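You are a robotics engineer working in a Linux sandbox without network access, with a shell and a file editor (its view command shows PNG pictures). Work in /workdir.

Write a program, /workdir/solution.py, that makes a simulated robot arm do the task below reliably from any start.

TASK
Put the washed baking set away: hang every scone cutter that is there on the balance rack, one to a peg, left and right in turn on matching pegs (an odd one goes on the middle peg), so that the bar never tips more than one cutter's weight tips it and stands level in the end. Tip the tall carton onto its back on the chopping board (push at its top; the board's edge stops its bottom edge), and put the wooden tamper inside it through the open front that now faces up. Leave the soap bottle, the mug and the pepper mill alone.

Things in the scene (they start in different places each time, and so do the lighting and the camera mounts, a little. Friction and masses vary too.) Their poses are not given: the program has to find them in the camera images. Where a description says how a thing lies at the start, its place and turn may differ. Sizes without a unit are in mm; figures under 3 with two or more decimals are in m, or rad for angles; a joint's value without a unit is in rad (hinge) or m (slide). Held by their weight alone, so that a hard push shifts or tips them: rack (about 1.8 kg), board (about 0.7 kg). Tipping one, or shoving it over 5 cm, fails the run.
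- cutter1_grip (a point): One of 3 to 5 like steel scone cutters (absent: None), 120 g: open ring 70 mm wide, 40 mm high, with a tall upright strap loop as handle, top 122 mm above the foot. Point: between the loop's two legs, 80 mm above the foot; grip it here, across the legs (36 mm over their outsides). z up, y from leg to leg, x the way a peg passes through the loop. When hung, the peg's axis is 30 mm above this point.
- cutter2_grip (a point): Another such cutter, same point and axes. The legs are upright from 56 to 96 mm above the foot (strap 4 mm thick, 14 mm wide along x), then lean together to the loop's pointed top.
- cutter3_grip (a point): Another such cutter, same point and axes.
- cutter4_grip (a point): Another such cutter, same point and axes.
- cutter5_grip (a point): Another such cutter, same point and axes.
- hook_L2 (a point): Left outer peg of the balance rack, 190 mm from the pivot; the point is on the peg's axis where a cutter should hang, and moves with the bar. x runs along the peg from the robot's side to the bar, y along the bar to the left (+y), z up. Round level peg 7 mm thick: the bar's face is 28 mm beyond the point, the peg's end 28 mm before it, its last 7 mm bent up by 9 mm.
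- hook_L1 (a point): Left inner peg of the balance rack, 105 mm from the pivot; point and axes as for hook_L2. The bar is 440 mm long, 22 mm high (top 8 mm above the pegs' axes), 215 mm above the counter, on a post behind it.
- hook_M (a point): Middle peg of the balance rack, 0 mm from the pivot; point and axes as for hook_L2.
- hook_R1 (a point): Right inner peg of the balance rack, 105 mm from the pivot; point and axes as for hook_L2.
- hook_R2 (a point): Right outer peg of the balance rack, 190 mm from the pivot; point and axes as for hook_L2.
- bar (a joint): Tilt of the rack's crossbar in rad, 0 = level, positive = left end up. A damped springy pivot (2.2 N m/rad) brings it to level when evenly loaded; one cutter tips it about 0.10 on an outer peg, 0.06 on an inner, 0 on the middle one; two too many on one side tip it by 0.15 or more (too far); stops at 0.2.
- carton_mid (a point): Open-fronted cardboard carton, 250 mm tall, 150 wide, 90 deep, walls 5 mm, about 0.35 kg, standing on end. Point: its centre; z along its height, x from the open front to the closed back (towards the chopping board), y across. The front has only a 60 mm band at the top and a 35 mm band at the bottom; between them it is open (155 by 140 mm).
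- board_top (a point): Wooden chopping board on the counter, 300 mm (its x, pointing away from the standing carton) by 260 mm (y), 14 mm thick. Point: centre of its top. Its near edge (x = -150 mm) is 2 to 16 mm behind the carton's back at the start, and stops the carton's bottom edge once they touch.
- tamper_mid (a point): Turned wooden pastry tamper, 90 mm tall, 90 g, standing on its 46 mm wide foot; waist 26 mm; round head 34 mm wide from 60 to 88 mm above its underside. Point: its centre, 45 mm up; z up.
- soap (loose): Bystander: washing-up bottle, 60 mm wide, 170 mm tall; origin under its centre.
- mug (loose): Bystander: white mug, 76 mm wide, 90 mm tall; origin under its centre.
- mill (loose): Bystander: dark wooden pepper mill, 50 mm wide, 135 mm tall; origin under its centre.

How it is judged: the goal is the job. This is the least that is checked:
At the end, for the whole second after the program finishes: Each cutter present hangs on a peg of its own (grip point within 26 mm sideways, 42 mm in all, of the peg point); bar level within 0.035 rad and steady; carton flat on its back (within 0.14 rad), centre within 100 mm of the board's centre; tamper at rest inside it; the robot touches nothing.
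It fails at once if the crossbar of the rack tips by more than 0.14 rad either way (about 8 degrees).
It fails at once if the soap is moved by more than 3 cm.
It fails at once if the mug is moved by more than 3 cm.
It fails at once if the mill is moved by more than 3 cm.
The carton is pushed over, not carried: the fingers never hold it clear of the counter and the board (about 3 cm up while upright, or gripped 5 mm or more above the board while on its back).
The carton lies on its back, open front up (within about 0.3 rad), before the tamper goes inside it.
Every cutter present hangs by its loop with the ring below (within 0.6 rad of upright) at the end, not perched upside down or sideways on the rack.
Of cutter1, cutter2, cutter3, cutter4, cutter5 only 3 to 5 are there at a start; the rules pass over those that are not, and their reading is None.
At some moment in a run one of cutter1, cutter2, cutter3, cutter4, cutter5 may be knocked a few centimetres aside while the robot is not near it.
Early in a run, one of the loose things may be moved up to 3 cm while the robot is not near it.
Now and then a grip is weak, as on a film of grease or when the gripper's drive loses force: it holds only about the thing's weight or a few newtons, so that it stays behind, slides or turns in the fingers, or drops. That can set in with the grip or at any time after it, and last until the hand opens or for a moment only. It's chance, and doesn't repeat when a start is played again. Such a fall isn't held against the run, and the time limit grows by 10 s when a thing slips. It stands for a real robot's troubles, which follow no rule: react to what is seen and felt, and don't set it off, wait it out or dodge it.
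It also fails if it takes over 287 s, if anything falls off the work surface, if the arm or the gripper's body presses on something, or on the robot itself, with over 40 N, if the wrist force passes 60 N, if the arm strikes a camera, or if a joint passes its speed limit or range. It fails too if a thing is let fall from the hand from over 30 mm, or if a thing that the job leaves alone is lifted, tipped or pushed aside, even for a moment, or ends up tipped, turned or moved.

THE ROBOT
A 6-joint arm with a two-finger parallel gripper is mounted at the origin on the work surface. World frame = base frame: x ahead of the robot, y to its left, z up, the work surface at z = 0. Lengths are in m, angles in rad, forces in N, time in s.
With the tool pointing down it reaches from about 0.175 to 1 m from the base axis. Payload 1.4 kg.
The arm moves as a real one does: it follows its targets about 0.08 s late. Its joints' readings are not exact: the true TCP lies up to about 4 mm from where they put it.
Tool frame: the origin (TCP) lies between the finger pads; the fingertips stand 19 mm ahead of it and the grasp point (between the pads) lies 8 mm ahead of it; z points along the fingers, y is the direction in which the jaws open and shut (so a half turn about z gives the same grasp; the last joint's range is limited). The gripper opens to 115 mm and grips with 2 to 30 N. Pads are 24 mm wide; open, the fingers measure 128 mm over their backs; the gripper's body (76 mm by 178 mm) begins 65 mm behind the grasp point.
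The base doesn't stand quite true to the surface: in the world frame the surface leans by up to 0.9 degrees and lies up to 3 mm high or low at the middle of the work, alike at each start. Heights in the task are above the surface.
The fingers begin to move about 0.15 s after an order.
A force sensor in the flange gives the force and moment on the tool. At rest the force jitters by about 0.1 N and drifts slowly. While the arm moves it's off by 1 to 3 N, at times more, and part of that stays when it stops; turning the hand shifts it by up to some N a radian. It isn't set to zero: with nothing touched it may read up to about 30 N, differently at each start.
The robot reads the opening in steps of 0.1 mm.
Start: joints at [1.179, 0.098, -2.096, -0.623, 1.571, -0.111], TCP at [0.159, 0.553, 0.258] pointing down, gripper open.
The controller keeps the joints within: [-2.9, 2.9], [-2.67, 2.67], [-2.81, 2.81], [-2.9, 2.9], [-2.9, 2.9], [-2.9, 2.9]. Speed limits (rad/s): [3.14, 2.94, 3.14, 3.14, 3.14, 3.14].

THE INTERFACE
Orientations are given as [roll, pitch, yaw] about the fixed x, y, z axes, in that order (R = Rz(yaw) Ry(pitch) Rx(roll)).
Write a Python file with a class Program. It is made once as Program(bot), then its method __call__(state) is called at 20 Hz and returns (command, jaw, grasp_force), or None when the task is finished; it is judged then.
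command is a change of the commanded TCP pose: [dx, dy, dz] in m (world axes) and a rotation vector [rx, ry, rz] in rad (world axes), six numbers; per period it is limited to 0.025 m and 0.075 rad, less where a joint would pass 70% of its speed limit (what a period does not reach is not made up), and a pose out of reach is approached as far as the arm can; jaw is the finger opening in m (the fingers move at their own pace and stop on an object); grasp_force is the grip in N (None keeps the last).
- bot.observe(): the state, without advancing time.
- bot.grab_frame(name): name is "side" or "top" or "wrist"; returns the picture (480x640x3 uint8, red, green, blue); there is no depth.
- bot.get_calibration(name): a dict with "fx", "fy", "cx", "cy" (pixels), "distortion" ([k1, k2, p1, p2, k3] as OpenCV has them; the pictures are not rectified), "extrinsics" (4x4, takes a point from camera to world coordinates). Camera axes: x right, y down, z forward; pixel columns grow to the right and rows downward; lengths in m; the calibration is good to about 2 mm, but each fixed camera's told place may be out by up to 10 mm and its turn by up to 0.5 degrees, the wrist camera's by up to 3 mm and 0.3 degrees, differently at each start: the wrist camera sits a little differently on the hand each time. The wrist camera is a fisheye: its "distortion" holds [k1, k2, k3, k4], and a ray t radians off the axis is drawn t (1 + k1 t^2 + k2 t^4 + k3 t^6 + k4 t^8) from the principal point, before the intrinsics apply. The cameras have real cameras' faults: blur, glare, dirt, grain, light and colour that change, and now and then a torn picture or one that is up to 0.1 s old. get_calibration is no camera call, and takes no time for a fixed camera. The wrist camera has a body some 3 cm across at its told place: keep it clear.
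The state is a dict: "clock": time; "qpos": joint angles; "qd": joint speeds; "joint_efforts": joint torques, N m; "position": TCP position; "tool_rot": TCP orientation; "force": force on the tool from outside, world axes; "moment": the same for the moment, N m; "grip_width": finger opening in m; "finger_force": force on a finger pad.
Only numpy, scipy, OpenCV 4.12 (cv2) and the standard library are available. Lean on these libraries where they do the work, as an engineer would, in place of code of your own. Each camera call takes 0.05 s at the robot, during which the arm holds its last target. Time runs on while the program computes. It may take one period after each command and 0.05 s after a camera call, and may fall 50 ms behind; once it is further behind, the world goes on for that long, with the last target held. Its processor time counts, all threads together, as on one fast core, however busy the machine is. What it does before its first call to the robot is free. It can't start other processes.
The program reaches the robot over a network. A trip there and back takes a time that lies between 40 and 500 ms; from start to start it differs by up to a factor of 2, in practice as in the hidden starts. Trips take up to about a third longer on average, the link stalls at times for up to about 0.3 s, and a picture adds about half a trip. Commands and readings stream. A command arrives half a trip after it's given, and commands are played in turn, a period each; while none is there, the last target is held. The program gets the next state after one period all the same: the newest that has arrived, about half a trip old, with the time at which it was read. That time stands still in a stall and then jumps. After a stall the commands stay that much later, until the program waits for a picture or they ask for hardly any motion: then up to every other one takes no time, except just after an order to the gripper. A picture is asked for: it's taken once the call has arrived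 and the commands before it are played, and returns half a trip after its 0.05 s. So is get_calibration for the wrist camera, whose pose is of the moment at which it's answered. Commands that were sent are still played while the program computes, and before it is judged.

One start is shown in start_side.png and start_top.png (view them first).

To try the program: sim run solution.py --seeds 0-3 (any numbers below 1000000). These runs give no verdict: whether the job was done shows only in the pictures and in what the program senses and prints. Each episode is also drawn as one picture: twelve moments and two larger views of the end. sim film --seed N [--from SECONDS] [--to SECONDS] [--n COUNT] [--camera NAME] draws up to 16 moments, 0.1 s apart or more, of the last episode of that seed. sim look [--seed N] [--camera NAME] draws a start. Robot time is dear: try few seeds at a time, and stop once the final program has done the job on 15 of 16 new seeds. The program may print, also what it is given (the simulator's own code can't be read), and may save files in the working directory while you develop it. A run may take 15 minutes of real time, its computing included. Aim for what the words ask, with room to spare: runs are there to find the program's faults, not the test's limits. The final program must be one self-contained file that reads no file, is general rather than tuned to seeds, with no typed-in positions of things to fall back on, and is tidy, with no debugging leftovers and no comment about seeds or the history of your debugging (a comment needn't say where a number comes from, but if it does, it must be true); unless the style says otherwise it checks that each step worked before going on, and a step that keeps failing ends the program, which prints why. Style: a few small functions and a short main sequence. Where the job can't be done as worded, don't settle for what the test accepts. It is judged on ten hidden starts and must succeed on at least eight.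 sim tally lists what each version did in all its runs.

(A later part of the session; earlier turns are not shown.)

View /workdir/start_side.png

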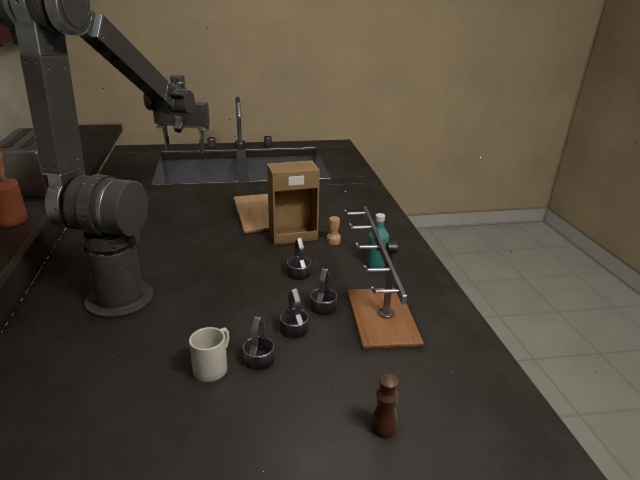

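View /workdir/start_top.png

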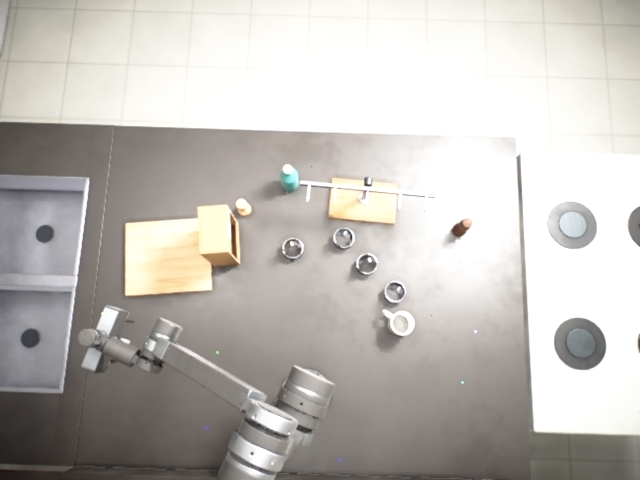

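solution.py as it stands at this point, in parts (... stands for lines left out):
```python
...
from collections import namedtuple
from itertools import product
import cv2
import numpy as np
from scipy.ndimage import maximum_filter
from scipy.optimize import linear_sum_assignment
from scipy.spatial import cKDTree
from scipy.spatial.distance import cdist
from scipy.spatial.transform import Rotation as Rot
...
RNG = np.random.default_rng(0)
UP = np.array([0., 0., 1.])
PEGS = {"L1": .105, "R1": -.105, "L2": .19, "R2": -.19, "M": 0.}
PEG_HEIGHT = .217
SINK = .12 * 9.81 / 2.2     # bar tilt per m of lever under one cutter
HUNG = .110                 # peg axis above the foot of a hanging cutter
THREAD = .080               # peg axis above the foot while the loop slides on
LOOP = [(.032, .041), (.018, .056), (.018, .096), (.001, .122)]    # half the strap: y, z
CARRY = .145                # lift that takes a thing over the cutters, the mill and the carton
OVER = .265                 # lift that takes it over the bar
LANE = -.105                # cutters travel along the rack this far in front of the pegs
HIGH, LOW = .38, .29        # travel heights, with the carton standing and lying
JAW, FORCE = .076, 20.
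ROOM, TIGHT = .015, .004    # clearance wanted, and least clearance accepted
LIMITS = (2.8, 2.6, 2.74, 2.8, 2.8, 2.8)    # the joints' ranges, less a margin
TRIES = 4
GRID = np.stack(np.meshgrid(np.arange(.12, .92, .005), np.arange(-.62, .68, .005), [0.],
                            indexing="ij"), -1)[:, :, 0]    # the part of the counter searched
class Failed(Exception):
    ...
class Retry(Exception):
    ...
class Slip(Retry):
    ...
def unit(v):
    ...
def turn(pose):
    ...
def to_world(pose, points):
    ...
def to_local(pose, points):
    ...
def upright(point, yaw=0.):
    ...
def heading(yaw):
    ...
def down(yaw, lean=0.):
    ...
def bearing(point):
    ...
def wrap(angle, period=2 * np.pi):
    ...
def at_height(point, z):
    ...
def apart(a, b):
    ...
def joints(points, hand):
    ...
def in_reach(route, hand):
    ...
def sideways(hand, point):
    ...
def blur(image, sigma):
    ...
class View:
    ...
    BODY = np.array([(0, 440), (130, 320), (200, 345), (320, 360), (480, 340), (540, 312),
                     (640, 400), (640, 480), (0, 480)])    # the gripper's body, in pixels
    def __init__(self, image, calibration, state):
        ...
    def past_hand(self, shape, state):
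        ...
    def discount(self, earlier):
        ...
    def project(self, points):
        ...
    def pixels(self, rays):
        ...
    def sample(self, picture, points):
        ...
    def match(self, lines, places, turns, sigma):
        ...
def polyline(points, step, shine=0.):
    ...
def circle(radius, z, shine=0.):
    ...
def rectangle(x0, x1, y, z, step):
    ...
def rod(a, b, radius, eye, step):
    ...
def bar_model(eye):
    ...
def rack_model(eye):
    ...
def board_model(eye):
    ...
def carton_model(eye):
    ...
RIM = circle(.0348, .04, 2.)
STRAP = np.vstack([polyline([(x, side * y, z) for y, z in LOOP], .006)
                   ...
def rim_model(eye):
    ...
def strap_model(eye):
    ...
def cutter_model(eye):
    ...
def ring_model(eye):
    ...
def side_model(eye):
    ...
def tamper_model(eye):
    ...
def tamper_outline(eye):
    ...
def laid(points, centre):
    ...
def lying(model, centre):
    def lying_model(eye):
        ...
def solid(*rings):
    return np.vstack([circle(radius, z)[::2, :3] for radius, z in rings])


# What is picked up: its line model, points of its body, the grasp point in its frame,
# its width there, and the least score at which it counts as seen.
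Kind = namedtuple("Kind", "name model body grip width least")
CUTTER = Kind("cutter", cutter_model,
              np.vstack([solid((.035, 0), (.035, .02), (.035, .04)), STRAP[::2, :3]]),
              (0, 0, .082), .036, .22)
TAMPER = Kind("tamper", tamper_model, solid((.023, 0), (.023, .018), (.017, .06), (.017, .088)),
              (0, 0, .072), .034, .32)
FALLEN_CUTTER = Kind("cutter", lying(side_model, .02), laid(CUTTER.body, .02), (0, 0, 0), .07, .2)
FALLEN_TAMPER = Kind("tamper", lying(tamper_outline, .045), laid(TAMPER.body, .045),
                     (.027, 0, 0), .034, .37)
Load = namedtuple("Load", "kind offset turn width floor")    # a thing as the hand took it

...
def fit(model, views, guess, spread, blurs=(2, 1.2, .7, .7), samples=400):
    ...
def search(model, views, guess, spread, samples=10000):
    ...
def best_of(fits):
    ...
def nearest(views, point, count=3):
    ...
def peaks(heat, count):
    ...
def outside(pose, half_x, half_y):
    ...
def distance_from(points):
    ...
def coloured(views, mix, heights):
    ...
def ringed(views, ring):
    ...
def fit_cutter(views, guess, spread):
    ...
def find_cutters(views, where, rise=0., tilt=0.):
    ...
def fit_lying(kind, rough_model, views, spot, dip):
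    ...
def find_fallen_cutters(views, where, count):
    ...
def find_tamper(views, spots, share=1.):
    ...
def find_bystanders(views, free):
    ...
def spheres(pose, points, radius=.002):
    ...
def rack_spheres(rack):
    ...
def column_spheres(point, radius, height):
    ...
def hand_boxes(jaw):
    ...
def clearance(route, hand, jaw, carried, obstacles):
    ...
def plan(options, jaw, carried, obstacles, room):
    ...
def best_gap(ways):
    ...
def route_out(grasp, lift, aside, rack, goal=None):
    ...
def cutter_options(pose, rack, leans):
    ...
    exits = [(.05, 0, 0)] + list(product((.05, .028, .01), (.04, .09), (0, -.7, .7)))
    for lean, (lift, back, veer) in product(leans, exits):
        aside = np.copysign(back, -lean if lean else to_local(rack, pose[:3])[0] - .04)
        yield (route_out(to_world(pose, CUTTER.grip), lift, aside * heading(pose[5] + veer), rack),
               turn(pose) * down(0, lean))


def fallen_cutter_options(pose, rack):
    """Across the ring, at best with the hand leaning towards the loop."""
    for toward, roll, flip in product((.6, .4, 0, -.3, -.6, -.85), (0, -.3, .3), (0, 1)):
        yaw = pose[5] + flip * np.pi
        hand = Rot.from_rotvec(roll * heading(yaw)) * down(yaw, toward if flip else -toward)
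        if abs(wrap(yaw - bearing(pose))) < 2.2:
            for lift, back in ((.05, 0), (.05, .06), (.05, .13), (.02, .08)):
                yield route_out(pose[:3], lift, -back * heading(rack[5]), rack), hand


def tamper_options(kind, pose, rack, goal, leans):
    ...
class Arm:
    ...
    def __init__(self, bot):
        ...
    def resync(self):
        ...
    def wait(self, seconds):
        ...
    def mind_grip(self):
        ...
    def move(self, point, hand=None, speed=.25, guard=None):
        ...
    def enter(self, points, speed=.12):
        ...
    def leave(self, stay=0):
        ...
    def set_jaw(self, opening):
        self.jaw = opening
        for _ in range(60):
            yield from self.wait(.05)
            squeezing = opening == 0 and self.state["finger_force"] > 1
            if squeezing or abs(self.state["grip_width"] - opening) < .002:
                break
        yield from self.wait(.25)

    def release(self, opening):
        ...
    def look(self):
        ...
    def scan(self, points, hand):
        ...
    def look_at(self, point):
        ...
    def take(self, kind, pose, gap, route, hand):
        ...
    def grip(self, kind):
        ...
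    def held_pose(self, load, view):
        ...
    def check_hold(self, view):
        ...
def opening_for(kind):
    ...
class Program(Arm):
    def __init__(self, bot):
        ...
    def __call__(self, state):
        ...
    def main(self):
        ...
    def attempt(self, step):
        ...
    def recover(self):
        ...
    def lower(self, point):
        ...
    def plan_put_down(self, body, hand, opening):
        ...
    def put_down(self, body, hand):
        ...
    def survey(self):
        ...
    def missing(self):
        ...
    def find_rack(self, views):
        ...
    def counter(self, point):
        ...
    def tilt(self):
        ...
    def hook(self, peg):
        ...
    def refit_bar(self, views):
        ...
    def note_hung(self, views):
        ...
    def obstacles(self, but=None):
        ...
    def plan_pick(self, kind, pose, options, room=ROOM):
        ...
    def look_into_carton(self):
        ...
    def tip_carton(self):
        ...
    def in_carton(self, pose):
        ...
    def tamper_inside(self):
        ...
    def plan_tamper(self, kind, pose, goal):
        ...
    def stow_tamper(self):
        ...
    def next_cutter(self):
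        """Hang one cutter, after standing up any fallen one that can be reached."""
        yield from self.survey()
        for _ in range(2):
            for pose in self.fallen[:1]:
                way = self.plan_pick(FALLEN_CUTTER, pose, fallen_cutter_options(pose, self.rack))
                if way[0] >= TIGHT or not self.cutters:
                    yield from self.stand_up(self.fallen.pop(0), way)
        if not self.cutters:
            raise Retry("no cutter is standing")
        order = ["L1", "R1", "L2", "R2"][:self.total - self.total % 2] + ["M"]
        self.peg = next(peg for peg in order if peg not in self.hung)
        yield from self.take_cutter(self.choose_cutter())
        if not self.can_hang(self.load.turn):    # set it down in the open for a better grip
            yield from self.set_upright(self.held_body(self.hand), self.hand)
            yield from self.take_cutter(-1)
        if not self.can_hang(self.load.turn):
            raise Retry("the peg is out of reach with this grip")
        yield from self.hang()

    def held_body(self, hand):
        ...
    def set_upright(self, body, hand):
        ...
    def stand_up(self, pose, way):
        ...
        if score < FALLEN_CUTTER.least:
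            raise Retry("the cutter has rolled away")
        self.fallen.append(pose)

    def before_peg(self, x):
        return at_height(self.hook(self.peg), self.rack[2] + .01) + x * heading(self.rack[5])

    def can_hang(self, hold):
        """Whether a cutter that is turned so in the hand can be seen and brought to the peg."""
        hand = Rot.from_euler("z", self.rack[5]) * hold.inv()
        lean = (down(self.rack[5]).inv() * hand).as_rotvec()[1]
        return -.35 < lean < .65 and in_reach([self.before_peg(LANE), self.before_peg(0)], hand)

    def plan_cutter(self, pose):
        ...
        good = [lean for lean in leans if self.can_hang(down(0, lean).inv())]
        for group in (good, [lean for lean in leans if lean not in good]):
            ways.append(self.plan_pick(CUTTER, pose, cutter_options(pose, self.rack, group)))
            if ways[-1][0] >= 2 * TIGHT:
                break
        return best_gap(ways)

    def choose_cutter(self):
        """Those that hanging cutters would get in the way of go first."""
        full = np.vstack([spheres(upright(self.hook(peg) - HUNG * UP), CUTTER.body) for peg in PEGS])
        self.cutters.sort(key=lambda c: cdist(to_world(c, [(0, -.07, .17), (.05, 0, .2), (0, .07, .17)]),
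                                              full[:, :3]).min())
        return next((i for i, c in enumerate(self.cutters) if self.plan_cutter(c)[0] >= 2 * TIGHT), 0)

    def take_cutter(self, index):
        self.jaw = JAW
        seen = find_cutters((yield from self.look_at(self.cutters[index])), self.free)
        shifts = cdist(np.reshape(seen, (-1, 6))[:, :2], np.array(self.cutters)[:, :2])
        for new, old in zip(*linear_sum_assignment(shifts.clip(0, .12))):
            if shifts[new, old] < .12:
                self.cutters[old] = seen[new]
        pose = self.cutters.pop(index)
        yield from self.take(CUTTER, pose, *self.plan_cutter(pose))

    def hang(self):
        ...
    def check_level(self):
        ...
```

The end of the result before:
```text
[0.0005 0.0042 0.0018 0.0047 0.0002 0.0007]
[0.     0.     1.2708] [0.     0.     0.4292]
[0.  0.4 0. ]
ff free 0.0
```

```bash
cd /workdir && sed -i 's/self.state\["finger_force"\] > 1$/self.state["finger_force"] > .2/' solution.py && grep -n 'finger_force' solution.py && cat > t19.py <<'E'
from solution import *
import time,sys
from multiprocessing import Pool
np.set_printoptions(precision=3,suppress=True,linewidth=170,threshold=100000)
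def basedist(l): return np.hypot(max(0,abs(l[0]-.054)-.075),max(0,abs(l[1])-.12))
def layout(k):
    r=np.random.default_rng(k)
    while True:
        p=Program(None); p.level_rack=np.array([r.uniform(.485,.66),r.uniform(-.26,-.03),.217,0,0,r.uniform(-.38,.3)]);p.rack=p.level_rack.copy()
        p.carton=np.array([r.uniform(.4,.54),r.uniform(.33,.42),.058,0,np.pi/2,1.57]);p.board=upright(p.carton[:3]+[0,.06,-.044],1.57)
        p.bystanders=[np.array(a) for a in ([r.uniform(.72,.88),r.uniform(0,.2),0],[r.uniform(.52,.66),r.uniform(-.56,-.45),0],[r.uniform(.17,.33),r.uniform(-.45,-.28),0])]
        if any(basedist(to_local(p.rack,b))<.06 for b in p.bystanders): continue
        n=r.integers(3,6)
        def ok(c,m,skip=None):
            return basedist(to_local(p.rack,c[:3]))>.05-m and all(apart(c,d)>.088-m for d in p.cutters if d is not skip) and apart(c,p.bystanders[1])>.085-m and apart(c,p.bystanders[2])>.1-m
        for _ in range(300):
            c=upright([r.uniform(.35,.55),r.uniform(-.49,.07),0],r.uniform(-.75,.75))
            if len(p.cutters)<n and ok(c,0): p.cutters.append(c)
        if len(p.cutters)<n: continue
        if r.random()<.6:
            c=p.cutters[0].copy();c[:3]+=r.uniform(.03,.068)*heading(r.uniform(0,7))
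            if ok(c,.012,p.cutters[0]): p.cutters[0]=c
        p.total=n
        on_base = ~outside(upright(to_world(p.rack, (.054, 0, 0)), p.rack[5]), .105, .15)
        p.free = ~on_base & outside(p.board, .17, .14) & outside(p.carton, .135, .085)&(distance_from(p.bystanders[2:]) > .06)
        return p
def run(k):
    p=layout(k);rows=[];order=["L1","R1","L2","R2"][:p.total-p.total%2]+["M"]
    for peg in order[:p.total]:
        t=time.process_time();p.peg=peg;i=p.choose_cutter();c=p.cutters.pop(i);g,route,hand=p.plan_cutter(c);reloc=0;lean=9;g2=g3=1
        if route is not None and g>=TIGHT:
            hold=hand.inv()*turn(c);lean=-(hold*down(0)).as_rotvec()[1]*-1
            if not p.can_hang(hold):
                reloc=1;p.point=route[-2];body=turn(c).apply(CUTTER.body-CUTTER.grip)
                g2,r2,h2=p.plan_put_down(body,hand,.061)
                if r2 is not None:
                    c2=upright(at_height(r2[0],0),wrap((h2*hold).as_euler('xyz')[2],np.pi));g3,r3,h3=p.plan_cutter(c2)
                    if r3 is None or not p.can_hang(h3.inv()*turn(c2)): g3=-1
        rows.append([min(g,g2,g3),k,g,g2,g3,*to_local(p.level_rack,c[:3])[:2],c[5]-p.rack[5],np.hypot(*c[:2]),p.rack[0],lean,reloc,route is not None and route[3][2]>.3,len(p.hung),time.process_time()-t])
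        if rows[-1][0]<TIGHT: break
        p.hung[peg]=None;p.rack[3]=-SINK*sum(PEGS[q] for q in p.hung)
        for q in p.hung: p.hung[q]=upright(p.hook(q)-HUNG*UP,p.rack[5])
    return rows
if __name__=='__main__':
    R=Pool(8).map(run,range(int(sys.argv[1])))
    W=np.array(sorted(min(r) for r in R));print('min k g gput gre lx ly yaw r rackx lean reloc over nhung cpu');print(W[:30])
    A=np.array(sum(R,[]));print('fail',(W[:,0]<TIGHT).mean(),'reloc/ep',np.bincount([int(sum(x[11] for x in r)) for r in R]),'leans',np.unique(A[:,10].round(2),return_counts=True),'over',A[:,12].mean(),'cpu',A[:,-1].mean(),A[:,-1].max())
E
nproc; time OMP_NUM_THREADS=1 python3 t19.py 300
```

```text
625:            squeezing = opening == 0 and self.state["finger_force"] > .2
681:            width, force = self.state["grip_width"], self.state["finger_force"]
758:        if load and self.state["grip_width"] > .012 and self.state["finger_force"] > .2:
4
min k g gput gre lx ly yaw r rackx lean reloc over nhung cpu
[[ -0.011 285.     -0.011   1.      1.      0.011   0.227  -0.342   0.442   0.492   9.      0.      0.      2.      0.222]
 [ -0.009 195.     -0.009   1.      1.     -0.023   0.226  -0.461   0.434   0.491   9.      0.      0.      2.      0.487]
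 [ -0.009 230.     -0.009   1.      1.      0.002   0.2    -0.253   0.444   0.486   9.      0.      0.      2.      0.221]
 [ -0.006 185.     -0.006   1.      1.      0.04   -0.246   0.756   0.655   0.523   9.      0.      1.      2.      0.435]
 [ -0.005  26.     -0.005   1.      1.      0.035  -0.194   0.637   0.672   0.571   9.      0.      0.      4.      0.515]
 [ -0.005 266.     -0.005   1.      1.      0.053   0.201  -0.964   0.527   0.521   9.      0.      1.      4.      0.497]
 [ -0.004  24.     -0.004   1.      1.     -0.031  -0.216  -0.363   0.641   0.543   9.      0.      0.      2.      0.611]
 [ -0.004  29.     -0.004   1.      1.      0.003   0.198   0.19    0.505   0.494   9.      0.      0.      2.      0.324]
 [ -0.004  36.     -0.004   1.      1.      0.023   0.237  -0.653   0.49    0.517   9.      0.      0.      2.      0.338]
 [ -0.004  53.     -0.004   1.      1.      0.031  -0.175   0.876   0.561   0.487   9.      0.      0.      4.      0.437]
 [ -0.004  71.     -0.004   1.      1.      0.001   0.181  -0.129   0.507   0.529   9.      0.      0.      2.      0.32 ]
 [ -0.004  88.     -0.004   1.      1.      0.003  -0.217  -0.354   0.627   0.521   9.      0.      0.      2.      0.424]
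 [ -0.004 142.     -0.004   1.      1.     -0.071   0.218  -0.701   0.405   0.489   9.      0.      0.      2.      0.232]
 [ -0.004 152.     -0.004   1.      1.     -0.021  -0.21    0.137   0.583   0.523   9.      0.      0.      4.      0.488]
 [ -0.004 179.     -0.004   1.      1.     -0.082   0.089  -0.015   0.421   0.486   9.      0.      0.      2.      0.241]
 [ -0.004 182.     -0.004   1.      1.     -0.036   0.185  -0.026   0.489   0.514   9.      0.      0.      2.      0.355]
 [ -0.004 242.     -0.004   1.      1.      0.032  -0.182   0.587   0.569   0.5     9.      0.      0.      3.      0.467]
 [ -0.002   3.     -0.002   1.      1.      0.008  -0.172   0.03    0.654   0.5     9.      0.      0.      2.      0.739]
 [ -0.002  11.     -0.002   1.      1.      0.005  -0.2    -0.572   0.622   0.507   9.      0.      0.      2.      0.419]
 [ -0.002  44.     -0.002   1.      1.     -0.033  -0.183  -0.375   0.592   0.506   9.      0.      0.      3.      0.389]
 [ -0.002  65.     -0.002   1.      1.     -0.017   0.205   0.296   0.506   0.493   9.      0.      0.      4.      0.361]
 [ -0.002  67.     -0.002   1.      1.     -0.015   0.22    0.733   0.549   0.558   9.      0.      0.      3.      0.545]
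 [ -0.002  78.     -0.002   1.      1.     -0.019  -0.176   0.523   0.58    0.558   9.      0.      0.      4.      0.5  ]
 [ -0.002 102.     -0.002   1.      1.     -0.022   0.189   0.538   0.461   0.513   9.      0.      0.      3.      0.336]
 [ -0.002 199.     -0.002   1.      1.     -0.001  -0.191  -0.24    0.619   0.603   9.      0.      0.      2.      0.457]
 [ -0.002 225.     -0.002   1.      1.      0.      0.202   0.262   0.532   0.59    9.      0.      0.      3.      0.463]
 [ -0.002 252.     -0.002   1.      1.     -0.016   0.177   0.187   0.539   0.583   9.      0.      0.      2.      0.509]
 [ -0.002 297.     -0.002   1.      1.     -0.059   0.228   0.724   0.481   0.498   9.      0.      0.      4.      0.326]
 [ -0.002  35.     -0.002   1.      1.     -0.057   0.164  -0.51    0.448   0.544   9.      0.      0.      4.      0.291]
 [ -0.001  94.     -0.001   1.      1.     -0.03   -0.198  -0.217   0.589   0.527   9.      0.      0.      4.      0.437]]
fail 0.13666666666666666 reloc/ep [256  43   1] leans (array([-0.85, -0.6 , -0.4 , -0.2 ,  0.  ,  0.3 ,  0.6 ,  9.  ]), array([ 20,  64, 118, 151, 762,  20,   9,  41])) over 0.018565400843881856 cpu 0.11738452473670885 0.739244888

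real	0m37.138s
user	2m22.338s
sys	0m1.116s
```

```bash
cd /workdir && python3 - <<'E'
s=open('solution.py').read()
def rep(a,b):
    global s
    assert s.count(a)==1,(s.count(a),a)
    s=s.replace(a,b)
def between(a,b,new):
    global s
    i=s.index(a);j=s.index(b,i)
    s=s[:i]+new+s[j:]
rep('''TAMPER = Kind("tamper", tamper_model''','''BY_RING = CUTTER._replace(grip=(0, 0, .029), width=.07)
TAMPER = Kind("tamper", tamper_model''')
rep('''def fallen_cutter_options(''','''def ring_options(pose, rack):
    """By the ring from any side, which keeps the hand below the bar."""
    for swing in sorted(np.linspace(-2.1, 2.1, 15), key=abs):
        yaw = bearing(pose) + swing
        for lift, back, way in product((.04, .02), (.07, .12), (yaw, rack[5])):
            yield route_out(to_world(pose, BY_RING.grip), lift, -back * heading(way), rack), down(yaw, .8)


def fallen_cutter_options(''')
between('    def can_hang(','    def choose_cutter','''    def can_hang(self, kind, hold):
        """Whether a cutter that is held so can be seen and brought to the peg."""
        hand = Rot.from_euler("z", self.rack[5]) * hold.inv()
        return (kind is CUTTER and -.35 < (down(0) * hold.inv()).as_rotvec()[1] < .65
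                and in_reach([self.before_peg(LANE), self.before_peg(0)], hand))

    def plan_cutter(self, pose):
        """At best a grip that also serves for hanging, else any that gets the cutter out."""
        leans, ways = (0, .2, .4, -.3, .6, -.6, .85), []
        good = [lean for lean in leans if self.can_hang(CUTTER, down(0, lean).inv())]
        others = [lean for lean in leans if lean not in good]
        for kind, options in ((CUTTER, cutter_options(pose, self.rack, good)),
                              (CUTTER, cutter_options(pose, self.rack, others)),
                              (BY_RING, ring_options(pose, self.rack))):
            ways.append((*self.plan_pick(kind, pose, options), kind))
            if ways[-1][0] >= 2 * TIGHT:
                break
        return best_gap(ways)

''')
s=s.replace('self.can_hang(self.load.turn)','self.can_hang(self.load.kind, self.load.turn)')
rep('''        yield from self.take(CUTTER, pose, *self.plan_cutter(pose))''','''        *way, kind = self.plan_cutter(pose)
        yield from self.take(kind, pose, *way)''')
open('solution.py','w').write(s)
s=open('t19.py').read()
s=s.replace('g,route,hand=p.plan_cutter','g,route,hand,kind=p.plan_cutter').replace('p.can_hang(hold)','p.can_hang(kind,hold)').replace('CUTTER.body-CUTTER.grip','CUTTER.body-kind.grip').replace('hand,.061','hand,kind.width+.025').replace('g3,r3,h3=','g3,r3,h3,k3=').replace('p.can_hang(h3','p.can_hang(k3,h3').replace("lean=-(hold*down(0)).as_rotvec()[1]*-1","lean=hand.as_euler('xyz')[1]*-1")
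open('t19.py','w').write(s)
E
time OMP_NUM_THREADS=1 python3 t19.py 400
```

```text
min k g gput gre lx ly yaw r rackx lean reloc over nhung cpu
[[   -inf 230.      0.015    -inf   1.      0.002   0.2    -0.253   0.444   0.486   0.8     1.      0.      0.      0.47 ]
 [ -0.002  29.      0.012  -0.002   0.015   0.003   0.198   0.19    0.505   0.494   0.8     1.      0.      0.      0.968]
 [ -0.002   3.     -0.002   1.      1.      0.008  -0.172   0.03    0.654   0.5     9.      0.      0.      2.      1.422]
 [ -0.002  11.     -0.002   1.      1.      0.005  -0.2    -0.572   0.622   0.507   9.      0.      0.      2.      0.788]
 [ -0.002  24.     -0.002   1.      1.     -0.031  -0.216  -0.363   0.641   0.543   9.      0.      0.      2.      1.195]
 [ -0.002  26.     -0.002   1.      1.      0.035  -0.194   0.637   0.672   0.571   9.      0.      0.      4.      0.869]
 [ -0.002 347.     -0.002   1.      1.      0.033   0.175   0.518   0.548   0.534   9.      0.      0.      3.      0.901]
 [ -0.    356.     -0.      1.      1.     -0.041  -0.21   -0.359   0.63    0.534   9.      0.      0.      3.      0.706]
 [  0.002  98.      0.002   1.      1.      0.069  -0.261   0.167   0.708   0.489   9.      0.      1.      2.      0.744]
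 [  0.002 379.      0.002   1.      1.     -0.077   0.074   0.351   0.416   0.489   9.      0.      0.      3.      0.445]
 [  0.002 185.      0.002   1.      1.      0.04   -0.246   0.756   0.655   0.523   9.      0.      0.      2.      0.751]
 [  0.002 241.      0.002   1.      1.     -0.011  -0.222   0.007   0.672   0.524   9.      0.      0.      4.      0.922]
 [  0.006 162.      0.006   0.015   0.015  -0.013  -0.21   -0.201   0.648   0.498   0.8     1.      0.      3.      0.821]
 [  0.007 266.      0.012   0.007   0.015   0.053   0.201  -0.964   0.527   0.521   0.8     1.      0.      0.      1.446]
 [  0.008  52.      0.008   1.      1.     -0.081  -0.324   0.024   0.675   0.593  -0.      0.      0.      2.      0.694]
 [  0.008  34.      0.008   0.015   0.015   0.04   -0.204   0.361   0.55    0.486  -0.6     1.      1.      1.      0.525]
 [  0.008 327.      0.008   1.      1.     -0.062   0.131   0.218   0.538   0.597   0.4     0.      0.      0.      0.313]
 [  0.008  43.      0.008   0.015   0.015  -0.03   -0.193   0.129   0.654   0.599   0.8     1.      0.      0.      0.972]
 [  0.008 388.      0.008   1.      1.     -0.069  -0.133  -0.656   0.514   0.519   0.2     0.      0.      0.      0.194]
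 [  0.008  78.      0.008   0.015   0.015  -0.019  -0.176   0.523   0.58    0.558   0.8     1.      0.      0.      1.162]
 [  0.008 297.      0.008   1.      1.     -0.022  -0.248   0.91    0.615   0.498   0.4     0.      0.      0.      0.215]
 [  0.008 173.      0.008   0.015   0.015   0.049  -0.214  -0.515   0.621   0.497  -0.6     1.      1.      1.      0.51 ]
 [  0.008 389.      0.008   0.015   0.015  -0.123   0.002  -0.045   0.385   0.487   0.8     1.      0.      1.      0.566]
 [  0.008 322.      0.008   1.      1.      0.034  -0.276  -0.121   0.673   0.539   0.6     0.      0.      3.      0.534]
 [  0.008  30.      0.008   1.      1.      0.071  -0.184   0.047   0.645   0.526  -0.3     0.      1.      1.      0.33 ]
 [  0.008 309.      0.008   1.      1.     -0.063   0.179   0.123   0.424   0.526   0.4     0.      0.      1.      0.243]
 [  0.009  60.      0.009   1.      1.     -0.041  -0.199   0.033   0.611   0.542   0.6     0.      0.      0.      0.285]
 [  0.009 214.      0.009   0.015   0.015   0.067  -0.197   0.082   0.621   0.502  -0.6     1.      1.      1.      0.498]
 [  0.009 126.      0.009   1.      1.     -0.084  -0.23   -0.146   0.405   0.486   0.2     0.      0.      1.      0.131]
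 [  0.009 155.      0.009   0.015   0.015  -0.017  -0.186  -0.568   0.557   0.54    0.8     1.      0.      0.      1.215]]
fail 0.03 reloc/ep [300  85  14   1] leans (array([-0.6 , -0.3 , -0.  ,  0.2 ,  0.4 ,  0.6 ,  0.8 ,  0.85,  9.  ]), array([  10,   24, 1001,  194,  171,   83,   63,   22,   10])) over 0.014575411913814956 cpu 0.12349369471736378 1.4459646350000028

real	0m53.790s
user	3m18.493s
sys	0m1.572s
```

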